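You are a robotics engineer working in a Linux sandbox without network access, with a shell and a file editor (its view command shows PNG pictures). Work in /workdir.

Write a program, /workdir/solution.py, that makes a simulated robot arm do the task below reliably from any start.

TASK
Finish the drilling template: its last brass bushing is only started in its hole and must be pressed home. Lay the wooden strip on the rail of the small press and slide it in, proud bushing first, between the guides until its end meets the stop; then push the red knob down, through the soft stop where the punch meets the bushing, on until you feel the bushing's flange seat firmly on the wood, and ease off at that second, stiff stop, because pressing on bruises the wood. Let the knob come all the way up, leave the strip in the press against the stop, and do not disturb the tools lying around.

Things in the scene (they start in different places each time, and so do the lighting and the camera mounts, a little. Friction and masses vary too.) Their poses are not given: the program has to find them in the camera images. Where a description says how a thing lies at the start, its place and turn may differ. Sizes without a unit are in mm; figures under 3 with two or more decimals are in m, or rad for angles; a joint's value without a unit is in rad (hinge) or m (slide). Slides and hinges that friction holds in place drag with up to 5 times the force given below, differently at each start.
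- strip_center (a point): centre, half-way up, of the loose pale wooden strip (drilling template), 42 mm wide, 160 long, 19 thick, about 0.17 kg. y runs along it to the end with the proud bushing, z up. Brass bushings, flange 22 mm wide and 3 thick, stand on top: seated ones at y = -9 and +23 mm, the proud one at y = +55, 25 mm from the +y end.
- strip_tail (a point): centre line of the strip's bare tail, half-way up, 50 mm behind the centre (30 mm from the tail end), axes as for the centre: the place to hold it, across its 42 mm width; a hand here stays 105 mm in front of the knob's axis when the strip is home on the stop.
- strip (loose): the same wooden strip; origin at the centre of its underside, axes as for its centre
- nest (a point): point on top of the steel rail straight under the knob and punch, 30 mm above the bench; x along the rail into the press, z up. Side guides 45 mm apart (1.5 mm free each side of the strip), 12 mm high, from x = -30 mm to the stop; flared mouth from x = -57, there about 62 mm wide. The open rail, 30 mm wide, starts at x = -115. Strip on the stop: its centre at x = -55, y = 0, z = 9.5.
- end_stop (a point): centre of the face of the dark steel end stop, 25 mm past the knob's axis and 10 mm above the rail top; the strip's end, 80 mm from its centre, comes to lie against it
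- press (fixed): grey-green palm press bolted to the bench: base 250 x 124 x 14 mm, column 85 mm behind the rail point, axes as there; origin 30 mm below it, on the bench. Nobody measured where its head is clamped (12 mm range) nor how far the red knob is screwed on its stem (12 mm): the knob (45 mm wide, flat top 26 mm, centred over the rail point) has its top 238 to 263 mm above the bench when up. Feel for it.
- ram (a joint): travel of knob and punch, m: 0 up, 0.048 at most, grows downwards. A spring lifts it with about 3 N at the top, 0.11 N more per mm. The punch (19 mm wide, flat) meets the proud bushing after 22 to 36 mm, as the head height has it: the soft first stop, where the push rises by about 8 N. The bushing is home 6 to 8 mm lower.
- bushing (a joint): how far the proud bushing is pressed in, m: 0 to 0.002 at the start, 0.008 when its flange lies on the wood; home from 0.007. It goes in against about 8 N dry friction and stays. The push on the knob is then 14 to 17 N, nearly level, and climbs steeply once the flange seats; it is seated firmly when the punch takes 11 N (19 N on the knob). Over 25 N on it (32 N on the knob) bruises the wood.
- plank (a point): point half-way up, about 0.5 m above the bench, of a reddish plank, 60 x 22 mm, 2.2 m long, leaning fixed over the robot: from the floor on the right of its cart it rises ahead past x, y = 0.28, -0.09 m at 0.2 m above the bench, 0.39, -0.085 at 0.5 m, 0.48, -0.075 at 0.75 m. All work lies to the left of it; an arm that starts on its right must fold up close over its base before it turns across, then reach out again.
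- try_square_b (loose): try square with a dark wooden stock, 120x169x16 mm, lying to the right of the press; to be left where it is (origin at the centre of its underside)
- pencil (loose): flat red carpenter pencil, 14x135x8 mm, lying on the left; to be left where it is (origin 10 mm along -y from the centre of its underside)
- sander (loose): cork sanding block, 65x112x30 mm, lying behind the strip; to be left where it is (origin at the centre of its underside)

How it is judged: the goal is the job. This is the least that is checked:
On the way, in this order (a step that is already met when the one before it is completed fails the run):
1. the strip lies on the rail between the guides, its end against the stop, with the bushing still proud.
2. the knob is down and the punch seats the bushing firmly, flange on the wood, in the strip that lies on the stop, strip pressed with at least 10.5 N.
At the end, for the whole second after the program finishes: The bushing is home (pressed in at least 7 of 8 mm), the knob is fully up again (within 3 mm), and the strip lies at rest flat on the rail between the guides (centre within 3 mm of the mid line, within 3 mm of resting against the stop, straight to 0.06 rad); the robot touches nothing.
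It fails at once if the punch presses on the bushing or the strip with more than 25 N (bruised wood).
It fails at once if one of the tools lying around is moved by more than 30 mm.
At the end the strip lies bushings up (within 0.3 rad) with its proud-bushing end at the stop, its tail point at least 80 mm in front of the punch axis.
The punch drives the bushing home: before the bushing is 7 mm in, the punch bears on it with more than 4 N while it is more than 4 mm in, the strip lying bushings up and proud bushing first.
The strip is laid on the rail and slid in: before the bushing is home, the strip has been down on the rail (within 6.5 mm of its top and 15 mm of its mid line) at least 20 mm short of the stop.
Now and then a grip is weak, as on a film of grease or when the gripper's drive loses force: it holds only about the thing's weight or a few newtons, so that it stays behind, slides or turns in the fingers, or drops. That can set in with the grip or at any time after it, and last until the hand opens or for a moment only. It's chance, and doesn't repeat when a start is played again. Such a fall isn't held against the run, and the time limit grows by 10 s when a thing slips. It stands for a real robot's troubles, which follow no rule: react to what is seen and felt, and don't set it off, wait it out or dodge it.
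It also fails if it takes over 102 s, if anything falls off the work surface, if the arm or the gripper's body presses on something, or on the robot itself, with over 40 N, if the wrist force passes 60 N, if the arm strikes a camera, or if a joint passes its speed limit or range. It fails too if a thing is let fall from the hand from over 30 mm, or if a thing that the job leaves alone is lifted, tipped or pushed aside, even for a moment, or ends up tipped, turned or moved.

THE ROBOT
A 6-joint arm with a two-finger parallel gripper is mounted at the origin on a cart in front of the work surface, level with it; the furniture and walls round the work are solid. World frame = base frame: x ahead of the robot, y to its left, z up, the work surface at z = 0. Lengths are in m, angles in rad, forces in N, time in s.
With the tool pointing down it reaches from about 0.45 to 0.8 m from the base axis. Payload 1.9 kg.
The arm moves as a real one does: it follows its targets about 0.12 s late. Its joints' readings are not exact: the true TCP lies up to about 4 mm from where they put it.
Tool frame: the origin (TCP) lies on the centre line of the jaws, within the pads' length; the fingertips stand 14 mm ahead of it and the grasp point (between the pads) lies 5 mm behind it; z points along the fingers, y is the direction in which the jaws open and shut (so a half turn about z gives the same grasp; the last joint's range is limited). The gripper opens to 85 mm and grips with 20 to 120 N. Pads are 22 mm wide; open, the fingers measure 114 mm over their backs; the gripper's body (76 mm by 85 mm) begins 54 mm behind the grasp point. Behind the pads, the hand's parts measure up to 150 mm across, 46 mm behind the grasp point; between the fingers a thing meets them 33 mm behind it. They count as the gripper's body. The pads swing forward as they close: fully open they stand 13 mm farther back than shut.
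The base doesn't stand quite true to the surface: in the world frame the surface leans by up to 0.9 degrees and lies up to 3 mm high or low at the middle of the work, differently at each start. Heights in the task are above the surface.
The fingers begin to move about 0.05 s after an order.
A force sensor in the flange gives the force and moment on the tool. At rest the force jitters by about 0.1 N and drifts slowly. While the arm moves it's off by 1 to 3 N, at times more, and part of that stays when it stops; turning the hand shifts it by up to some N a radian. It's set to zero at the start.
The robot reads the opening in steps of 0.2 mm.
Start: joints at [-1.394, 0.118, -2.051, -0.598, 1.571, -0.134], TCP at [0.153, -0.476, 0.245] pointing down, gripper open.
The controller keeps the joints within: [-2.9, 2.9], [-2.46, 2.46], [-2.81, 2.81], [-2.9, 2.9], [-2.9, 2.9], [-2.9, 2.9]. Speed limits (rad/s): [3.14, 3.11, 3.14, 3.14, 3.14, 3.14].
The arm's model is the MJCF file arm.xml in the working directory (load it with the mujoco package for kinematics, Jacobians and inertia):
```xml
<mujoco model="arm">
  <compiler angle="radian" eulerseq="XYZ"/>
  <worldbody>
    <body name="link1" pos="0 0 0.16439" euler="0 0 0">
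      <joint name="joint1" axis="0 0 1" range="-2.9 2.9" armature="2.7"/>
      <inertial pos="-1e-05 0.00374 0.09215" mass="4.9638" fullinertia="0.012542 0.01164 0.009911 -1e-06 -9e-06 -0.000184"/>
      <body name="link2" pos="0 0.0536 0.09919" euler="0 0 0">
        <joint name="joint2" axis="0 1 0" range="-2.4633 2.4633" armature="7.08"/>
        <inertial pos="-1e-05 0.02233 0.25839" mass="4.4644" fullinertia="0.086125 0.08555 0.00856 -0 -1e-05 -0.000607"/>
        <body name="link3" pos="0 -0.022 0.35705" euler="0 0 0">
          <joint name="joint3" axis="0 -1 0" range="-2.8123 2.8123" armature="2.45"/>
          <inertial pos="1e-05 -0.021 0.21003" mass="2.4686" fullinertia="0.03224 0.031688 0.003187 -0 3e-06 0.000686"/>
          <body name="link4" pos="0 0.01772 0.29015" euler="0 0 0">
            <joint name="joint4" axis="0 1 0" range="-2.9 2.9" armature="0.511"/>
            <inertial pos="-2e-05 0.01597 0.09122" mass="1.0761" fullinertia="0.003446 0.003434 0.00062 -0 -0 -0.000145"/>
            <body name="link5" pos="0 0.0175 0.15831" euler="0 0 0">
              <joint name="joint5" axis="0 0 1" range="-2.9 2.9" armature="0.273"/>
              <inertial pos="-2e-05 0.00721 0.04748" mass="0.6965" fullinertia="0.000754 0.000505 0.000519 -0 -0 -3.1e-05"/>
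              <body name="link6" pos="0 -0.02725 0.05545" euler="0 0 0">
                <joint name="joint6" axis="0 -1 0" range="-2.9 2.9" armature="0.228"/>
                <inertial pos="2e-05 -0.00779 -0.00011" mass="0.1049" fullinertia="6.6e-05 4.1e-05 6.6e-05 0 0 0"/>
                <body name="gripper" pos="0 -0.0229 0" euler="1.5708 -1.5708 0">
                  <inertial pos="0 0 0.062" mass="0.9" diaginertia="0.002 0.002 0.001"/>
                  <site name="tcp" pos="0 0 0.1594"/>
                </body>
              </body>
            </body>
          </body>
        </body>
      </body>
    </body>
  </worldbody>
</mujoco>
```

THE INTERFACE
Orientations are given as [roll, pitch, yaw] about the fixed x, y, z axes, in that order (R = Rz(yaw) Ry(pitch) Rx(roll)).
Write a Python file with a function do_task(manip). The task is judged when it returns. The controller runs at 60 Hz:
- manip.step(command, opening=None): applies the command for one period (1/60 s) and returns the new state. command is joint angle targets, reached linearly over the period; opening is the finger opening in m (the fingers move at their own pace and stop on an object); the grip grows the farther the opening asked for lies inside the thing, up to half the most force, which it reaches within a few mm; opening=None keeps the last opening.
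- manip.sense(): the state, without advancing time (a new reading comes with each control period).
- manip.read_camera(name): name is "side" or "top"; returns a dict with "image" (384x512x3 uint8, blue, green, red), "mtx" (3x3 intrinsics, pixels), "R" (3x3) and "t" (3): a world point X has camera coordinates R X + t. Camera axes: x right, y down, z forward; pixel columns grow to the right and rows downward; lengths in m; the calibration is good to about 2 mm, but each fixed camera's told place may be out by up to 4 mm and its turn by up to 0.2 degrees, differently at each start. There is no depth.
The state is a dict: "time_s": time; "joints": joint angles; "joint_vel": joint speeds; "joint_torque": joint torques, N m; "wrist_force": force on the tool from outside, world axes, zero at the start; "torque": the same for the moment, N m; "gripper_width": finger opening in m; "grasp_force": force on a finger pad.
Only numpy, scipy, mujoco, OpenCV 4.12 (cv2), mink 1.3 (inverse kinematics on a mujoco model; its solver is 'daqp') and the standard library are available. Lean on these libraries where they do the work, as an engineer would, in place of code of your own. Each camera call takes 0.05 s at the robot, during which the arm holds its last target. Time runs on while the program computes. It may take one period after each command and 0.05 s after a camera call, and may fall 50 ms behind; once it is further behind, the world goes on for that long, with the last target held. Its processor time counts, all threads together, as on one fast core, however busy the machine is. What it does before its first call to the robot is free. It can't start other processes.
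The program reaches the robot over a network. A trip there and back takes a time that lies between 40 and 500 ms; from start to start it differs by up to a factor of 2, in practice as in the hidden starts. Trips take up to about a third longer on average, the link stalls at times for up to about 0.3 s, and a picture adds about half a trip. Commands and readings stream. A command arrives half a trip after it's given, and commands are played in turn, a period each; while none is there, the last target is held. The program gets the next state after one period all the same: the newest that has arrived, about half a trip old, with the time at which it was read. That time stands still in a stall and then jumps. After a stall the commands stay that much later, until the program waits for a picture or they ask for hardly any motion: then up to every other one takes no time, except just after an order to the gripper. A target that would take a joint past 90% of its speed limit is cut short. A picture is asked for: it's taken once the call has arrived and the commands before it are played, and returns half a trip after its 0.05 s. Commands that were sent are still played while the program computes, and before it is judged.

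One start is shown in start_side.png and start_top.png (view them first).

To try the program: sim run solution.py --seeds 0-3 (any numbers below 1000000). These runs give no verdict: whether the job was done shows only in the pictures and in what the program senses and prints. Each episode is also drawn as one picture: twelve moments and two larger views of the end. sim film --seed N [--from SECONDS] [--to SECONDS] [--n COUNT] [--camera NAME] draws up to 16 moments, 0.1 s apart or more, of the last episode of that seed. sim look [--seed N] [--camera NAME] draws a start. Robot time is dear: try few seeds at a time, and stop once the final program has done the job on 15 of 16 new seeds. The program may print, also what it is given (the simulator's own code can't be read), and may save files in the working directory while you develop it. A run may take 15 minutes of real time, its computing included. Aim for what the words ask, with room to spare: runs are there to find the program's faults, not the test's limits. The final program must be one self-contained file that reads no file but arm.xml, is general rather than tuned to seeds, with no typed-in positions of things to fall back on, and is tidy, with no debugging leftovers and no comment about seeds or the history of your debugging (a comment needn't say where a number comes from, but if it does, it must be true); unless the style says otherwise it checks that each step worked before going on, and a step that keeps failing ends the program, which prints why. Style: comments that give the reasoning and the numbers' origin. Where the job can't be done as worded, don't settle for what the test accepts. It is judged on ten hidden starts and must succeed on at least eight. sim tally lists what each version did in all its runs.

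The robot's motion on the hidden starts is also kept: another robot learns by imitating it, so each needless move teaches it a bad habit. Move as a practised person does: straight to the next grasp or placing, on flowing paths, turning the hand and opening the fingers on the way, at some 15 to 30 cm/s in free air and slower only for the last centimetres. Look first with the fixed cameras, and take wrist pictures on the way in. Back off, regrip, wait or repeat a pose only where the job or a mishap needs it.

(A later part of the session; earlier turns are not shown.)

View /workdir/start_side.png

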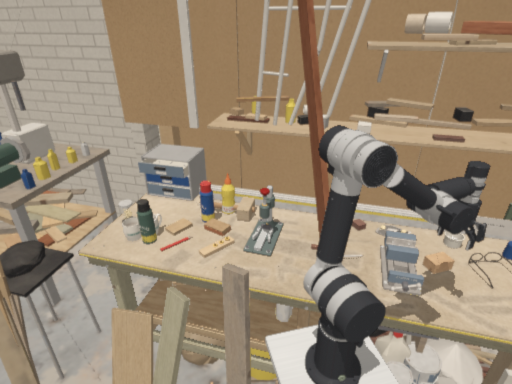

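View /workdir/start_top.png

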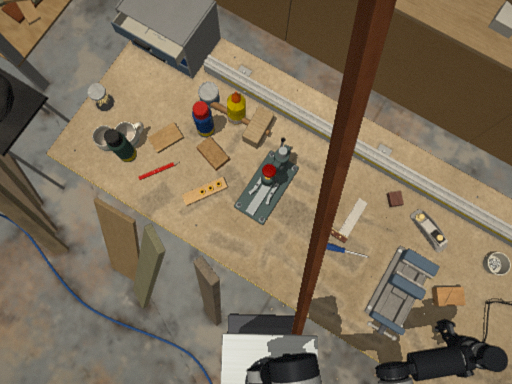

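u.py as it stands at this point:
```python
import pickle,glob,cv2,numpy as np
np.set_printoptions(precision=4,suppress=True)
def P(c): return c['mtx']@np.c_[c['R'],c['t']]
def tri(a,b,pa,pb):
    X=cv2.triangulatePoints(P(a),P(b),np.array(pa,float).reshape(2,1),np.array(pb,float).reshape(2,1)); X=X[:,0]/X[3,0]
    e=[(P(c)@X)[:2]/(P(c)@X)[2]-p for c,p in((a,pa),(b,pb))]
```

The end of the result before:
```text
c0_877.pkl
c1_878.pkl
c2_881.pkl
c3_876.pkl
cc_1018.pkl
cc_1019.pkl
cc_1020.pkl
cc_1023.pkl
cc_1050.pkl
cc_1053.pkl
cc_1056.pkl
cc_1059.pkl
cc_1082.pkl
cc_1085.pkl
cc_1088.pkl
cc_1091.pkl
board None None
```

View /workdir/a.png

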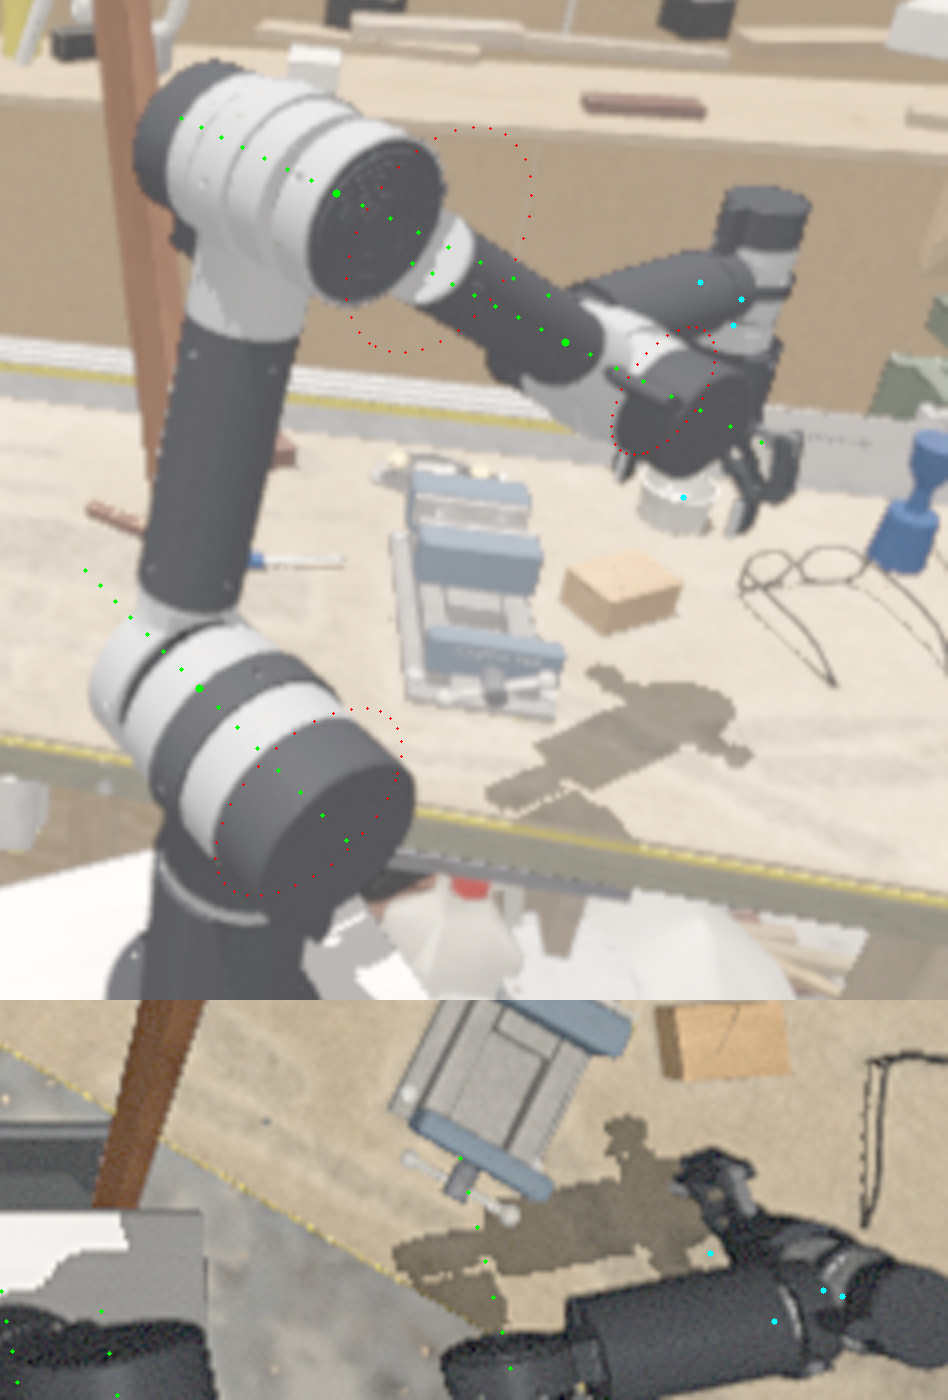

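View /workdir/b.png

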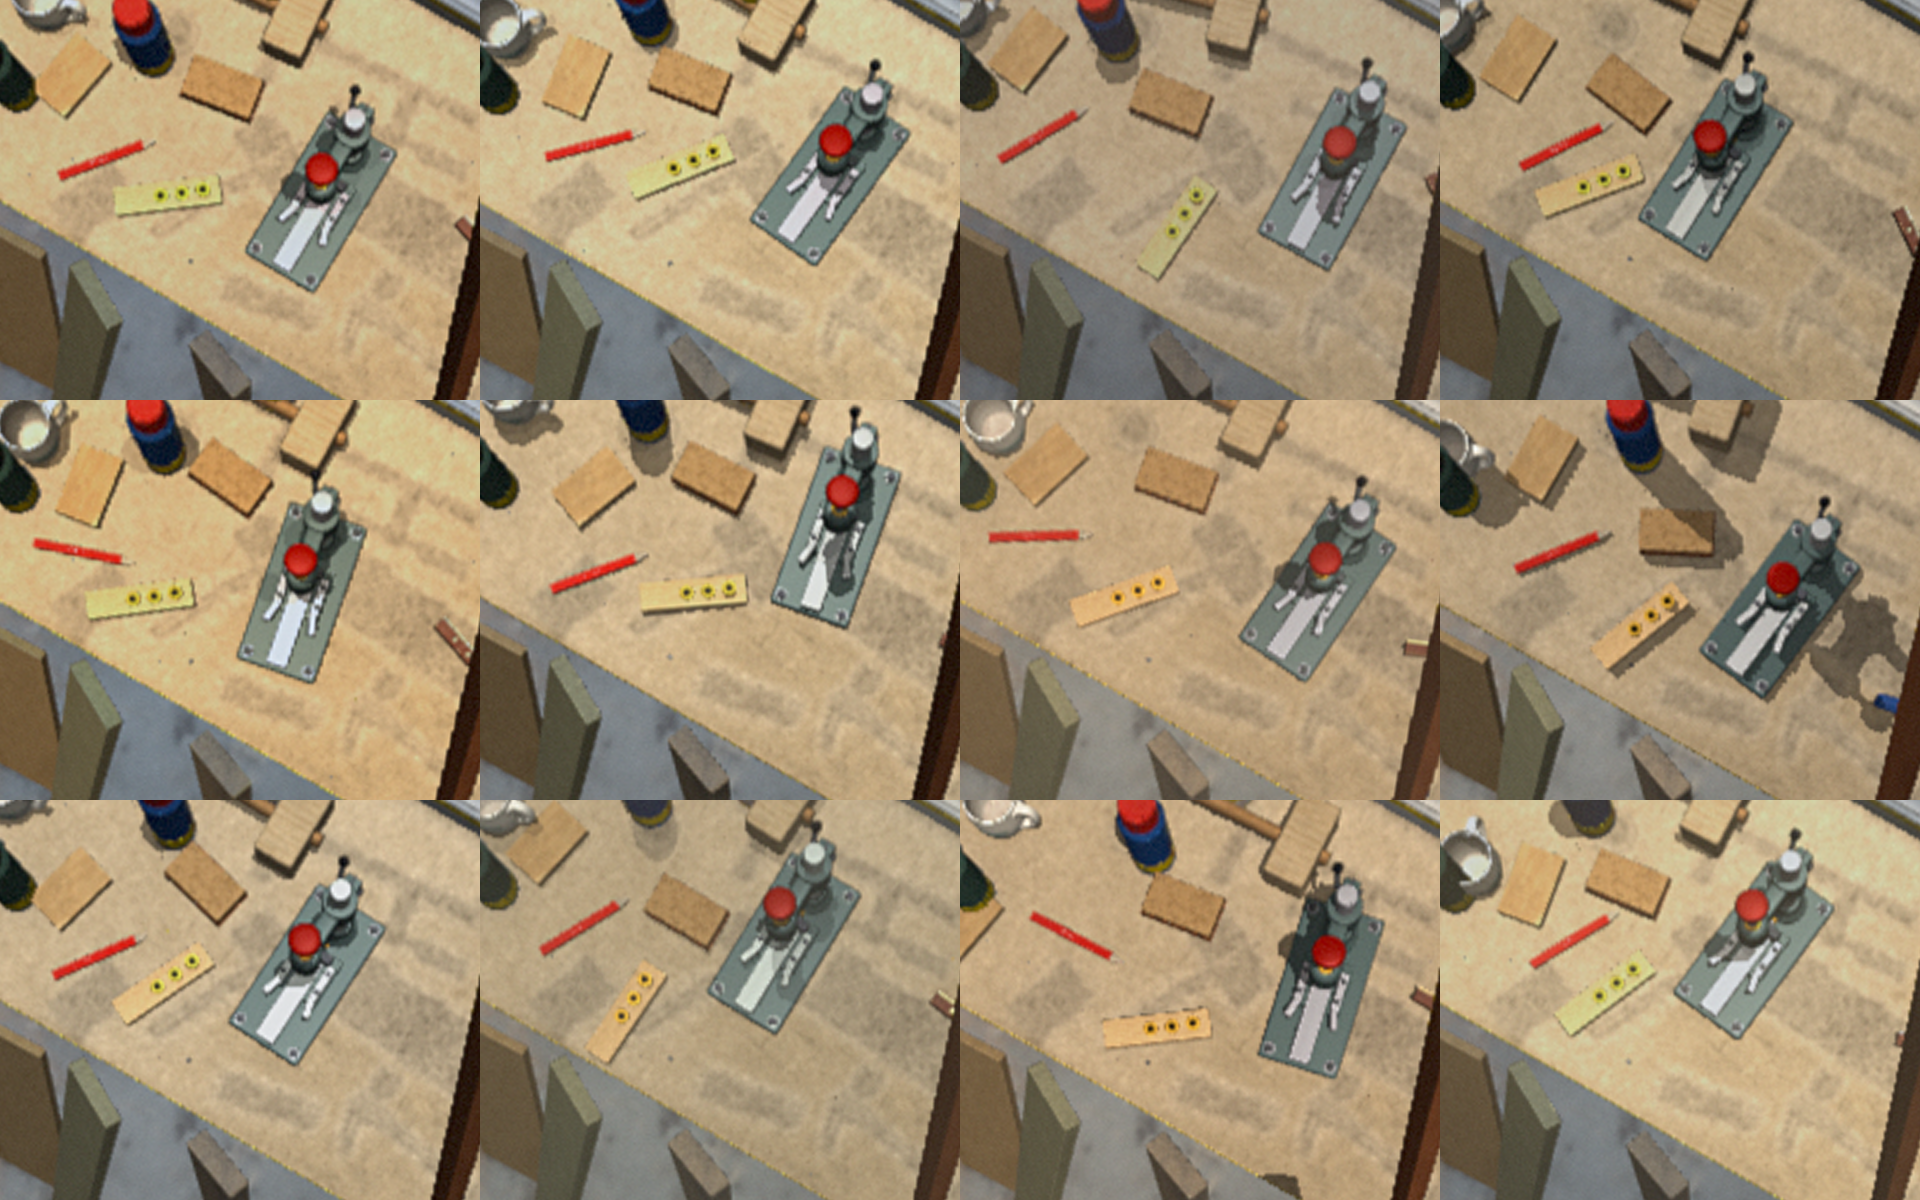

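```bash
cd /workdir; head -8 g.py > u.py; cat > plank.py <<'E'
from u import *
from scipy.optimize import least_squares
d=pickle.load(open('data/c0_877.pkl','rb'));a,b=d['top'][0],d['side'][0]
print('board',tri(a,b,(212,278),(229,272)),tri(a,b,(160,243),(172,299)))
obs=[]
for f in sorted(glob.glob('data/c*.pkl')):
    d=pickle.load(open(f,'rb'))
    for n,zs in (('top',[.2,.3,.4,.5,.6,.7,.8]),('side',[.7,.8,.9])):
        c=d[n][0]; i=c['image'].astype(float); r=i[...,2]/(i[...,1]+1)
        for z in zs:
            p=P(c)@np.r_[.207+.364*z,-.097+.028*z,z,1];p=p[:2]/p[2];v=int(round(p[1]));u=int(round(p[0]))
            if n=='top': row=i[v-1:v+2,:,1].mean(0); 
            else: row=-r[v-1:v+2].mean(0)
            ins=np.median(row[u-2:u+3])
            for sg in(-1,1):
                pr=row[u+sg*np.arange(0,25)]; o=np.percentile(pr,80); th=(max(pr[:3])+o)/2
                k=np.argmax(pr>th)
                if k>0: obs.append((P(c),v,u+sg*(k-1+(th-pr[k-1])/(pr[k]-pr[k-1])),sg,n))
def corners(x):
    ax=np.array([x[2],x[3],1]);ax/=np.linalg.norm(ax);e1=np.cross([0,1,0],ax);e1/=np.linalg.norm(e1);e2=np.cross(ax,e1)
    u=np.cos(x[4])*e1+np.sin(x[4])*e2;w=np.cross(ax,u)
    return [np.r_[x[0],x[1],.5]+s*.03*u+t*.011*w for s in(-1,1) for t in(-1,1)],ax,u
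def res(x):
    C,ax,_=corners(x);o=[]
    for Pm,v,u,sg,n in obs:
        us=[]
        for c in C:
            l=np.cross(Pm@np.r_[c,1],Pm@np.r_[ax,0]);us.append(-(l[1]*v+l[2])/l[0])
        o.append((max(us) if sg>0 else min(us))-u)
    return np.array(o)
for a0 in(-1.2,-.6,0,.6,1.2):
    r=least_squares(res,[.39,-.085,.364,.028,a0],loss='cauchy',f_scale=.7);print(r.x,r.cost,np.median(np.abs(r.fun)),np.array(corners(r.x)[0]).ravel(),corners(r.x)[2])
E
python3 plank.py
cat > t1.py <<'E'
import numpy as np,pickle
from scipy.interpolate import CubicSpline
def do_task(manip):
    s=manip.sense();q0=s['joints'];log=[];pics=[]
    def Q(q1,q2,f,q6): return np.array([q1,q2,q2-f,np.pi/2-f,np.pi/2,q6])
    def go(W,T,op=None):
        c=CubicSpline(T,W,bc_type='clamped')
        for t in np.arange(0,T[-1]+.6,1/60):
            q=c(min(t,T[-1]));s=manip.step(q,op);log.append((q,s))
        pics.append((manip.sense(),manip.read_camera('top'),manip.read_camera('side')))
    A=Q(.35,.35,2.1,0.0)
    go([q0,Q(-1.0,-.65,1.2,-.13),Q(-.3,-.85,1.0,-.1),Q(.3,-.55,1.3,0),A],[0,1.3,2.1,3,4.4])
    B=Q(.2,.25,1.8,0.6)
    go([A,B],[0,1.2],0.0)
    pickle.dump((log,pics),open('data/t1.pkl','wb'))
E
sim run t1.py --seeds 0
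cat > arm2.py <<'E'
from u import *
import mujoco
m=mujoco.MjModel.from_xml_path('arm.xml');D=mujoco.MjData(m)
log,pics=pickle.load(open('data/t1.pkl','rb'))
out=[]
for s,a,b in pics:
    D.qpos[:]=s['joints'];mujoco.mj_kinematics(m,D)
    R=D.xmat[4].reshape(3,3);o=D.xpos[4];print(o,D.site_xpos[0],s)
    # plan view at the height of joint 4, 0.5 mm per pixel, link-4 direction up
    M=np.zeros((4,3));M[:3,0]=-R[:,1]*.0005;M[:3,1]=-R[:,2]*.0005;M[:3,2]=o+R[:,1]*.2+R[:,2]*.35;M[3,2]=1
    im=cv2.warpPerspective(a['image'],P(a)@M,(800,1100),flags=cv2.INTER_CUBIC|cv2.WARP_INVERSE_MAP);im=(255*(im/255.)**.6).astype(np.uint8)
    for x in range(0,800,40):
        for y in range(20,1100,40): cv2.circle(im,(x,y),4 if (x,y)==(400,700) else 1,(0,255,0),-1)
    out.append(im)
cv2.imwrite('a.png',np.hstack(out))
cv2.imwrite('b.png',np.hstack([cv2.resize(p[2]['image'][50:,100:400],None,fx=3,fy=3,interpolation=cv2.INTER_CUBIC) for p in pics]))
for q,s in log[::12]: print('%.2f'%s['time_s'],s['wrist_force'],s['torque'],(q-s['joints']),s['gripper_width'],s['grasp_force'])
E
python3 arm2.py
```

View /workdir/a.png

View /workdir/b.png

```text
seed 0: ran (8.77 s)
  peaks (forces smoothed over 0.04 s; joint_speed as a share of its limit): {'wrist_N': 0.88, 'joint_speed': 0.31}
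seed 0 drawn, picture: /workdir/pics/film_17_0.png
1 run
Traceback (most recent call last):
  File "/workdir/plank.py", line 1, in <module>
    from u import *
  File "/workdir/u.py", line 8
    def blobs(c):
                 ^
IndentationError: expected an indented block after function definition on line 8
Traceback (most recent call last):
  File "/workdir/arm2.py", line 1, in <module>
    from u import *
  File "/workdir/u.py", line 8
    def blobs(c):
                 ^
IndentationError: expected an indented block after function definition on line 8
```

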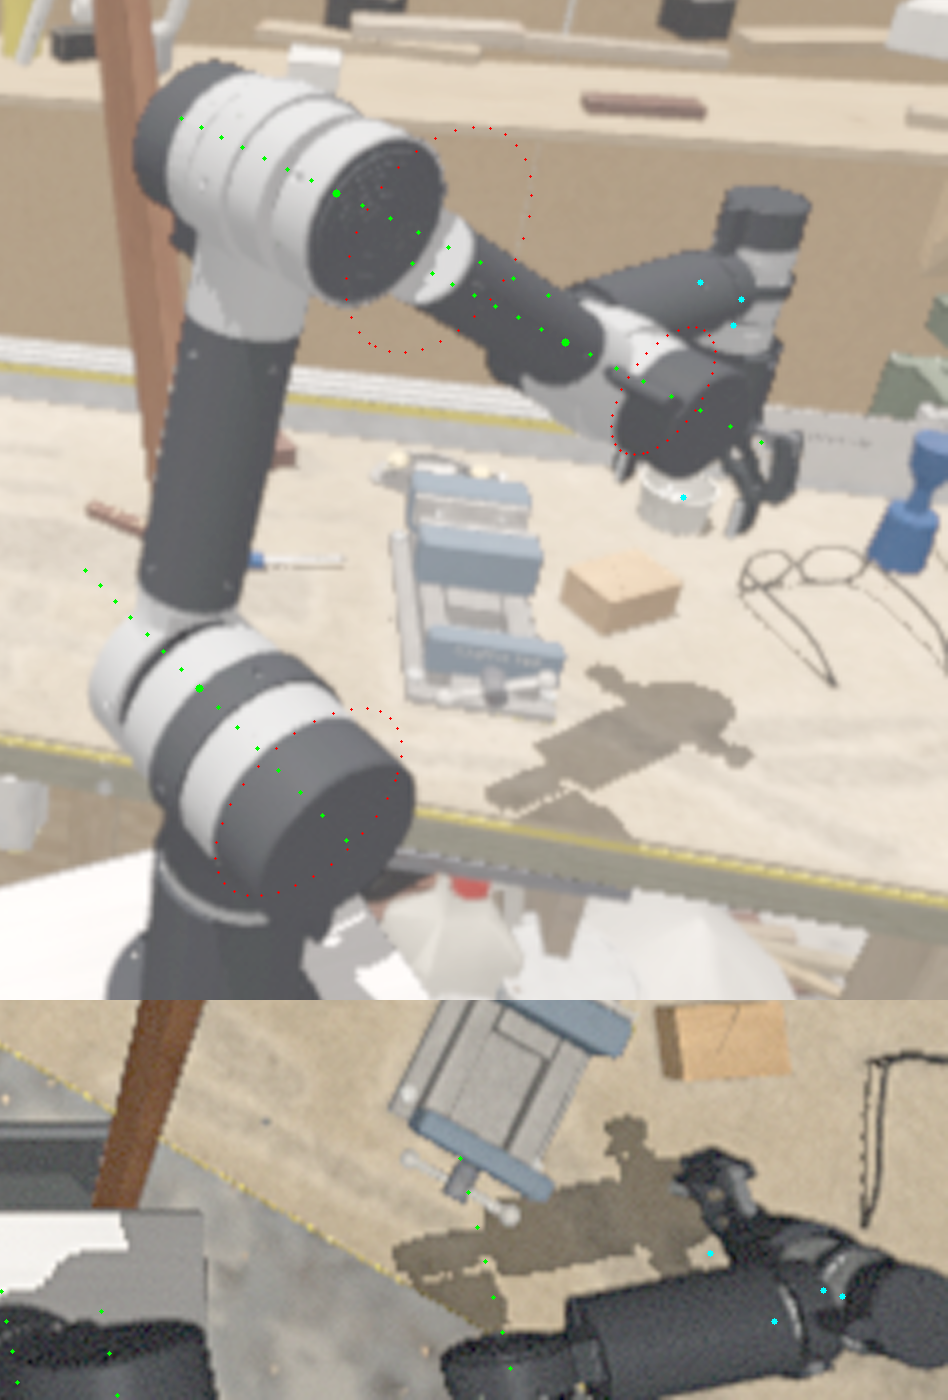

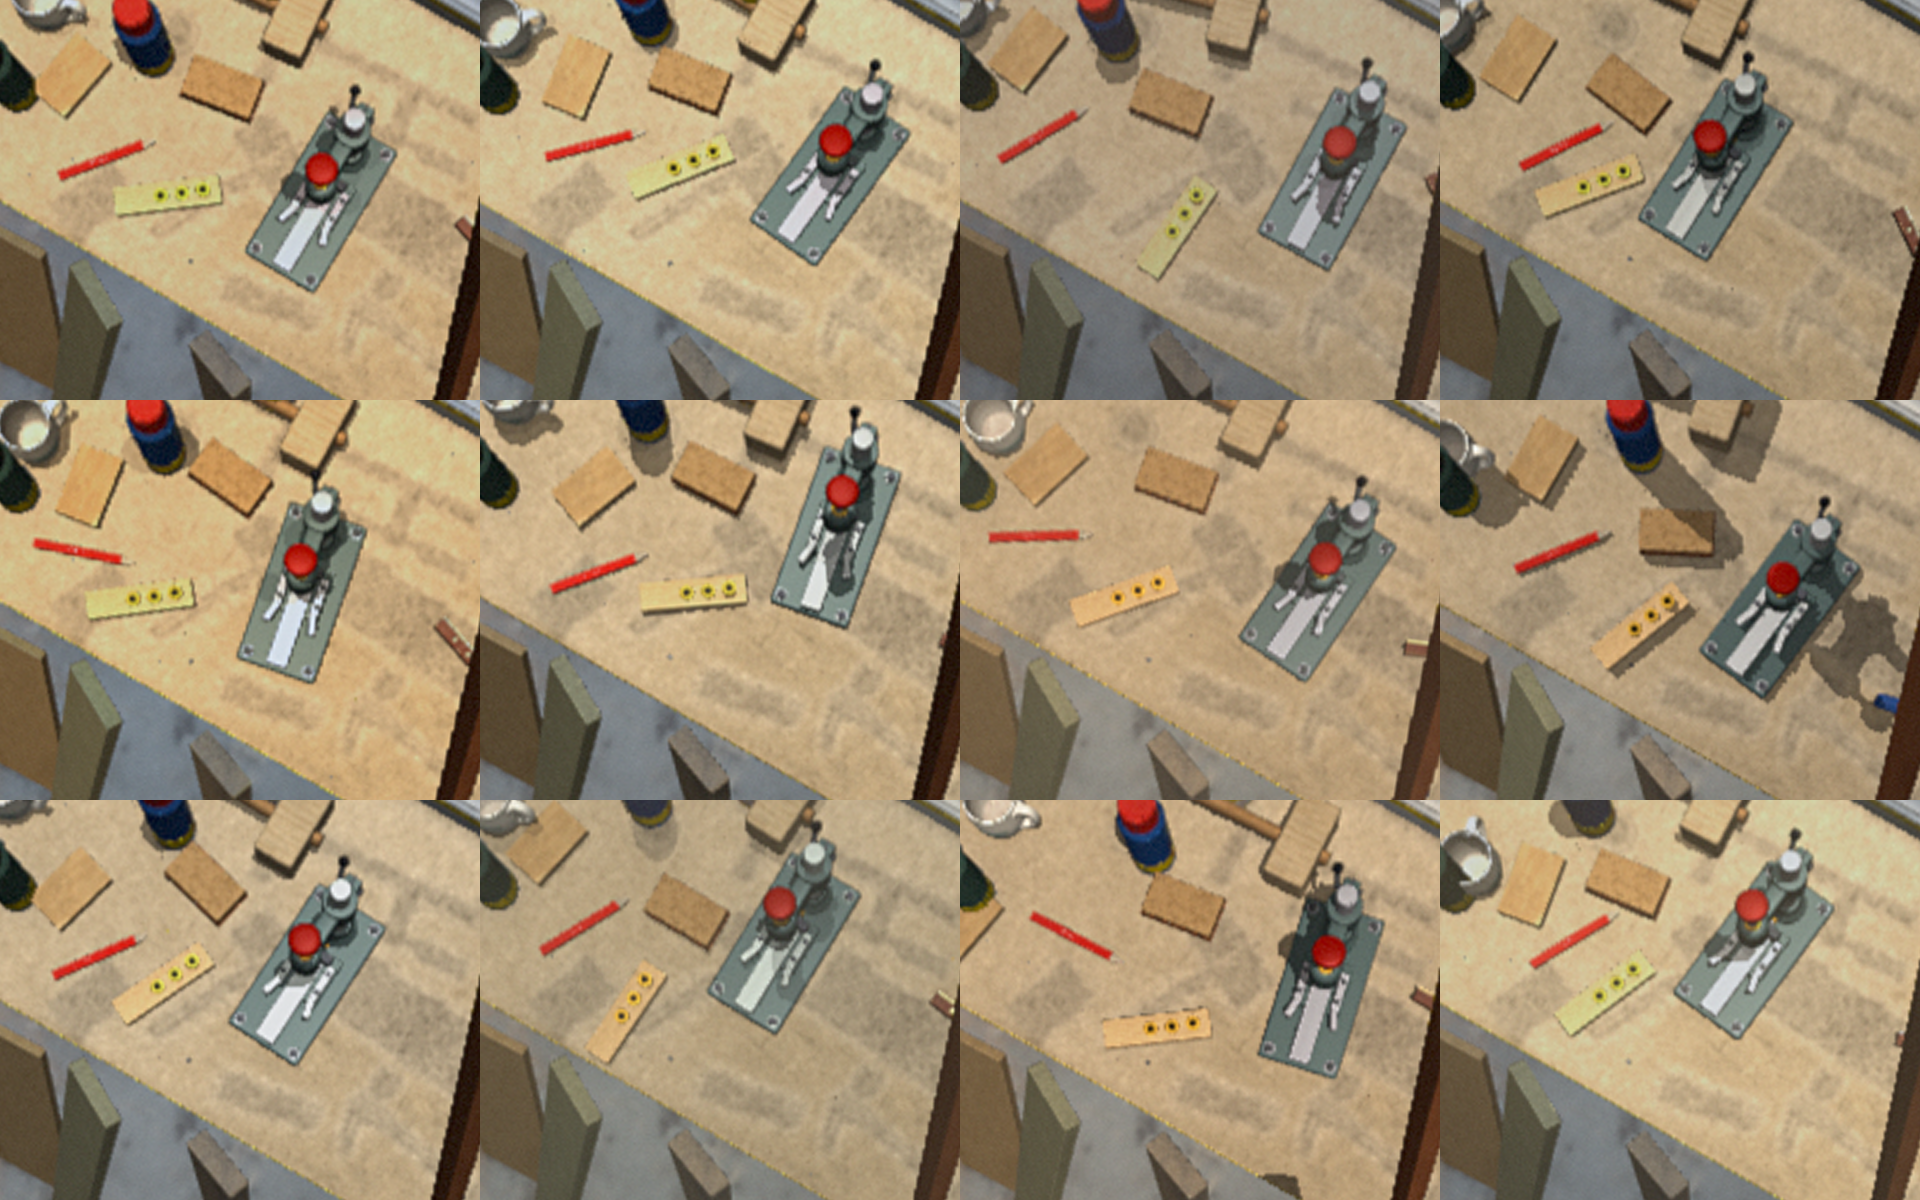

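```bash
cd /workdir; head -7 g.py > u.py; python3 plank.py; python3 arm2.py
```

```text
board (array([0.3455, 0.2138, 0.1138]), array([ 0.0362,  0.0093, -0.0611, -0.0027])) (array([ 0.4734,  0.4241, -0.0749]), array([-0.1049, -0.0198,  0.1761,  0.0201]))
[ 0.4581 -0.1066  0.2933  0.0447 -0.817 ] 126.97467263203635 1.3151941973040664 [ 0.4306 -0.0923  0.5074  0.4458 -0.0773  0.5023  0.4705 -0.136   0.4977
  0.4857 -0.121   0.4926] [ 0.6655 -0.7284 -0.1626]
[ 0.4581 -0.1066  0.2933  0.0447 -0.8169] 126.97467246847731 1.315915808545924 [ 0.4305 -0.0923  0.5074  0.4457 -0.0773  0.5023  0.4705 -0.136   0.4977
  0.4857 -0.121   0.4926] [ 0.6656 -0.7283 -0.1627]
[ 0.426  -0.0947  0.3585  0.0303  0.0959] 120.99687084485645 1.2703531021651315 [ 0.399  -0.1085  0.5101  0.3968 -0.0866  0.5102  0.4552 -0.1028  0.4898
  0.453  -0.0809  0.4899] [ 0.9361  0.0957 -0.3384]
[ 0.426  -0.0947  0.3585  0.0303  0.0959] 120.99687079096965 1.2704461932741253 [ 0.399  -0.1085  0.5101  0.3968 -0.0866  0.5102  0.4552 -0.1028  0.4898
  0.453  -0.0809  0.4899] [ 0.9361  0.0957 -0.3385]
[ 0.5216 -0.1267  0.25    0.0534  1.1982] 151.81981637599927 1.761974517557178 [ 0.5214 -0.1586  0.5018  0.5014 -0.1506  0.5063  0.5418 -0.1028  0.4937
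  0.5219 -0.0948  0.4982] [ 0.3415  0.9301 -0.135 ]
[0.333  0.1742 0.453 ] [0.5279 0.2641 0.2436] {'time_s': 4.9667, 'joints': array([ 0.3504,  0.3485, -1.7501, -0.5286,  1.5708,  0.0002]), 'joint_vel': array([-0.0031,  0.0091,  0.001 , -0.0019, -0.0002, -0.001 ]), 'joint_torque': array([ -5.8229, -16.5514,  20.7025,  -7.1467,  -0.0091,  -0.6993]), 'wrist_force': array([-5.8362, -3.6352,  0.1402]), 'torque': array([-0.118 ,  0.2004,  0.0548]), 'grasp_force': 0.0, 'gripper_width': 0.085456}
[0.3538 0.122  0.5433] [0.5598 0.1816 0.3337] {'time_s': 7.1, 'joints': array([ 0.1999,  0.2505, -1.5503, -0.2296,  1.5708,  0.5998]), 'joint_vel': array([-0.0002, -0.0026, -0.0007,  0.0012, -0.0001,  0.001 ]), 'joint_torque': array([ -4.836 , -34.0383,  22.4333,  -1.8106,  -0.0119,   0.7057]), 'wrist_force': array([-3.8813, -0.2579, -0.4919]), 'torque': array([-0.0222,  0.1289,  0.0291]), 'grasp_force': 0.0, 'gripper_width': 0.0}
0.00 [0. 0. 0.] [-0.     -0.0005  0.0003] [0. 0. 0. 0. 0. 0.] 0.085456 0.0
0.18 [ 0.0488 -0.0848  0.2386] [-0.0189 -0.0003 -0.0016] [ 0.0066 -0.0332  0.0102  0.0437  0.      0.    ] 0.085456 0.0
0.38 [-0.6629  0.5794  0.2399] [ 0.006   0.013  -0.0048] [ 0.024  -0.089   0.0289  0.1131  0.      0.0001] 0.085456 0.0
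0.57 [-1.0524  0.1263 -2.1361] [-0.0394  0.0326  0.003 ] [ 0.0484 -0.1534  0.0462  0.1949  0.      0.0004] 0.085456 0.0
0.78 [-1.583  -0.4725  0.1193] [-0.0379  0.033   0.0001] [ 0.0742 -0.1844  0.0529  0.2345  0.      0.0009] 0.085456 0.0
0.98 [-1.2114 -1.1296 -1.0466] [-0.036   0.0171 -0.0052] [ 0.1006 -0.1868  0.0505  0.2359 -0.      0.0018] 0.085456 0.0
1.18 [-0.5615 -0.8632  0.0199] [-0.0168  0.028   0.0016] [ 0.1325 -0.1744  0.0425  0.2169 -0.      0.0031] 0.085456 0.0
1.38 [-0.8437  0.9307  0.1942] [0.0018 0.0394 0.0039] [ 0.1676 -0.1419  0.0277  0.171  -0.      0.0039] 0.085456 0.0
1.58 [-1.9315  0.5017  0.4511] [0.0043 0.0626 0.0068] [ 0.1992 -0.0995  0.0112  0.1131 -0.      0.0055] 0.085456 0.0
1.77 [-3.0164  0.4982 -0.2405] [-0.0088  0.0912  0.0119] [ 0.2259 -0.0629 -0.0005  0.065  -0.      0.0091] 0.085456 0.0
1.98 [-3.4142 -1.4799 -0.0915] [-0.0139  0.1179  0.014 ] [ 0.2326 -0.0264 -0.0087  0.0217 -0.      0.0146] 0.085456 0.0
2.17 [-4.9582 -1.3629  0.0058] [-0.0422  0.1493  0.0209] [ 0.2257  0.0058 -0.0144 -0.0115 -0.      0.0222] 0.085456 0.0
2.38 [-5.2713 -2.3661 -0.8727] [-0.0603  0.1814  0.0292] [ 0.2008  0.0392 -0.011  -0.0457 -0.      0.0284] 0.085456 0.0
2.58 [-5.2364 -2.6157  0.0214] [-0.0815  0.1752  0.0396] [ 0.1773  0.0733 -0.0071 -0.073  -0.      0.0314] 0.085456 0.0
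2.78 [-4.6906 -3.0923 -1.2471] [-0.1111  0.2069  0.0508] [ 0.1479  0.1077 -0.002  -0.1023 -0.      0.0303] 0.085456 0.0
2.98 [-5.6888 -3.7521  0.1083] [-0.1167  0.2116  0.0569] [ 0.1173  0.1489  0.0059 -0.1369 -0.      0.0258] 0.085456 0.0
3.17 [-6.3942 -4.0117 -0.5362] [-0.1287  0.2256  0.0609] [ 0.077   0.187   0.0174 -0.1682 -0.      0.0169] 0.085456 0.0
3.38 [-6.219  -4.0988 -0.2044] [-0.1282  0.2004  0.0617] [ 0.0393  0.2059  0.0217 -0.1824  0.      0.008 ] 0.085456 0.0
3.58 [-5.7332 -4.3275  0.1468] [-0.1219  0.205   0.065 ] [ 0.0141  0.219   0.0249 -0.1929 -0.      0.002 ] 0.085456 0.0
3.77 [-5.6303 -4.4296  0.823 ] [-0.1229  0.1966  0.0607] [-0.0042  0.2069  0.0248 -0.1817 -0.     -0.0025] 0.085456 0.0
3.98 [-6.3034 -3.5378  0.9057] [-0.1031  0.1894  0.0581] [-0.0178  0.1697  0.0213 -0.149  -0.     -0.0073] 0.085456 0.0
4.18 [-5.3419 -4.7892 -0.0064] [-0.1129  0.181   0.0583] [-0.0208  0.1215  0.016  -0.1072 -0.     -0.007 ] 0.085456 0.0
4.38 [-6.2884 -3.4477 -0.2771] [-0.1244  0.1791  0.0607] [-0.0132  0.0551  0.0081 -0.05    0.     -0.0044] 0.085456 0.0
4.58 [-5.4777 -3.6631 -0.512 ] [-0.1195  0.1637  0.0623] [-0.0043  0.0086  0.002  -0.0088 -0.     -0.0013] 0.085456 0.0
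4.78 [-6.0984 -3.9487  0.1639] [-0.1211  0.2014  0.0581] [-0.0013  0.0032  0.0003 -0.0016 -0.     -0.0005] 0.085456 0.0
5.31 [-5.9635 -3.7761 -0.061 ] [-0.1203  0.2079  0.0625] [-0.      0.0002  0.0001 -0.0001 -0.     -0.    ] 0.085456 0.0
5.51 [-6.1937 -3.761  -0.0344] [-0.1163  0.2133  0.0565] [-0.0108 -0.0073  0.0144  0.0221 -0.      0.0444] 0.07546 0.0
5.71 [-5.3298 -3.8354 -0.3854] [-0.1012  0.1875  0.0509] [-0.0269 -0.0231  0.0357  0.0565 -0.      0.1071] 0.046452 0.0
5.91 [-5.2273 -2.8919 -0.3839] [-0.088   0.1869  0.0511] [-0.0367 -0.0296  0.0487  0.0767 -0.      0.1466] 0.014896 0.0
6.11 [-4.9679 -1.739  -0.1012] [-0.0635  0.1775  0.0355] [-0.0371 -0.0298  0.0493  0.0782 -0.      0.1494] 0.0 0.0
6.31 [-5.3813 -1.8477 -0.4437] [-0.047   0.1458  0.0364] [-0.0288 -0.0241  0.0383  0.0624  0.      0.1176] 0.0 0.0
6.52 [-4.7959 -1.5448 -0.5937] [-0.0435  0.1364  0.0323] [-0.011  -0.0121  0.0147  0.0276 -0.      0.0481] 0.0 0.0
6.71 [-3.7058 -0.5002 -0.2843] [-0.0301  0.1244  0.0311] [-0.0002 -0.0037  0.0005  0.0047 -0.      0.0051] 0.0 0.0
6.91 [-4.0695 -0.2612 -0.5392] [-0.0075  0.1339  0.0295] [ 0.0001 -0.0015  0.0003  0.0011 -0.      0.0007] 0.0 0.0
```

View /workdir/a.png

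View /workdir/b.png

View /workdir/pics/film_17_0.png

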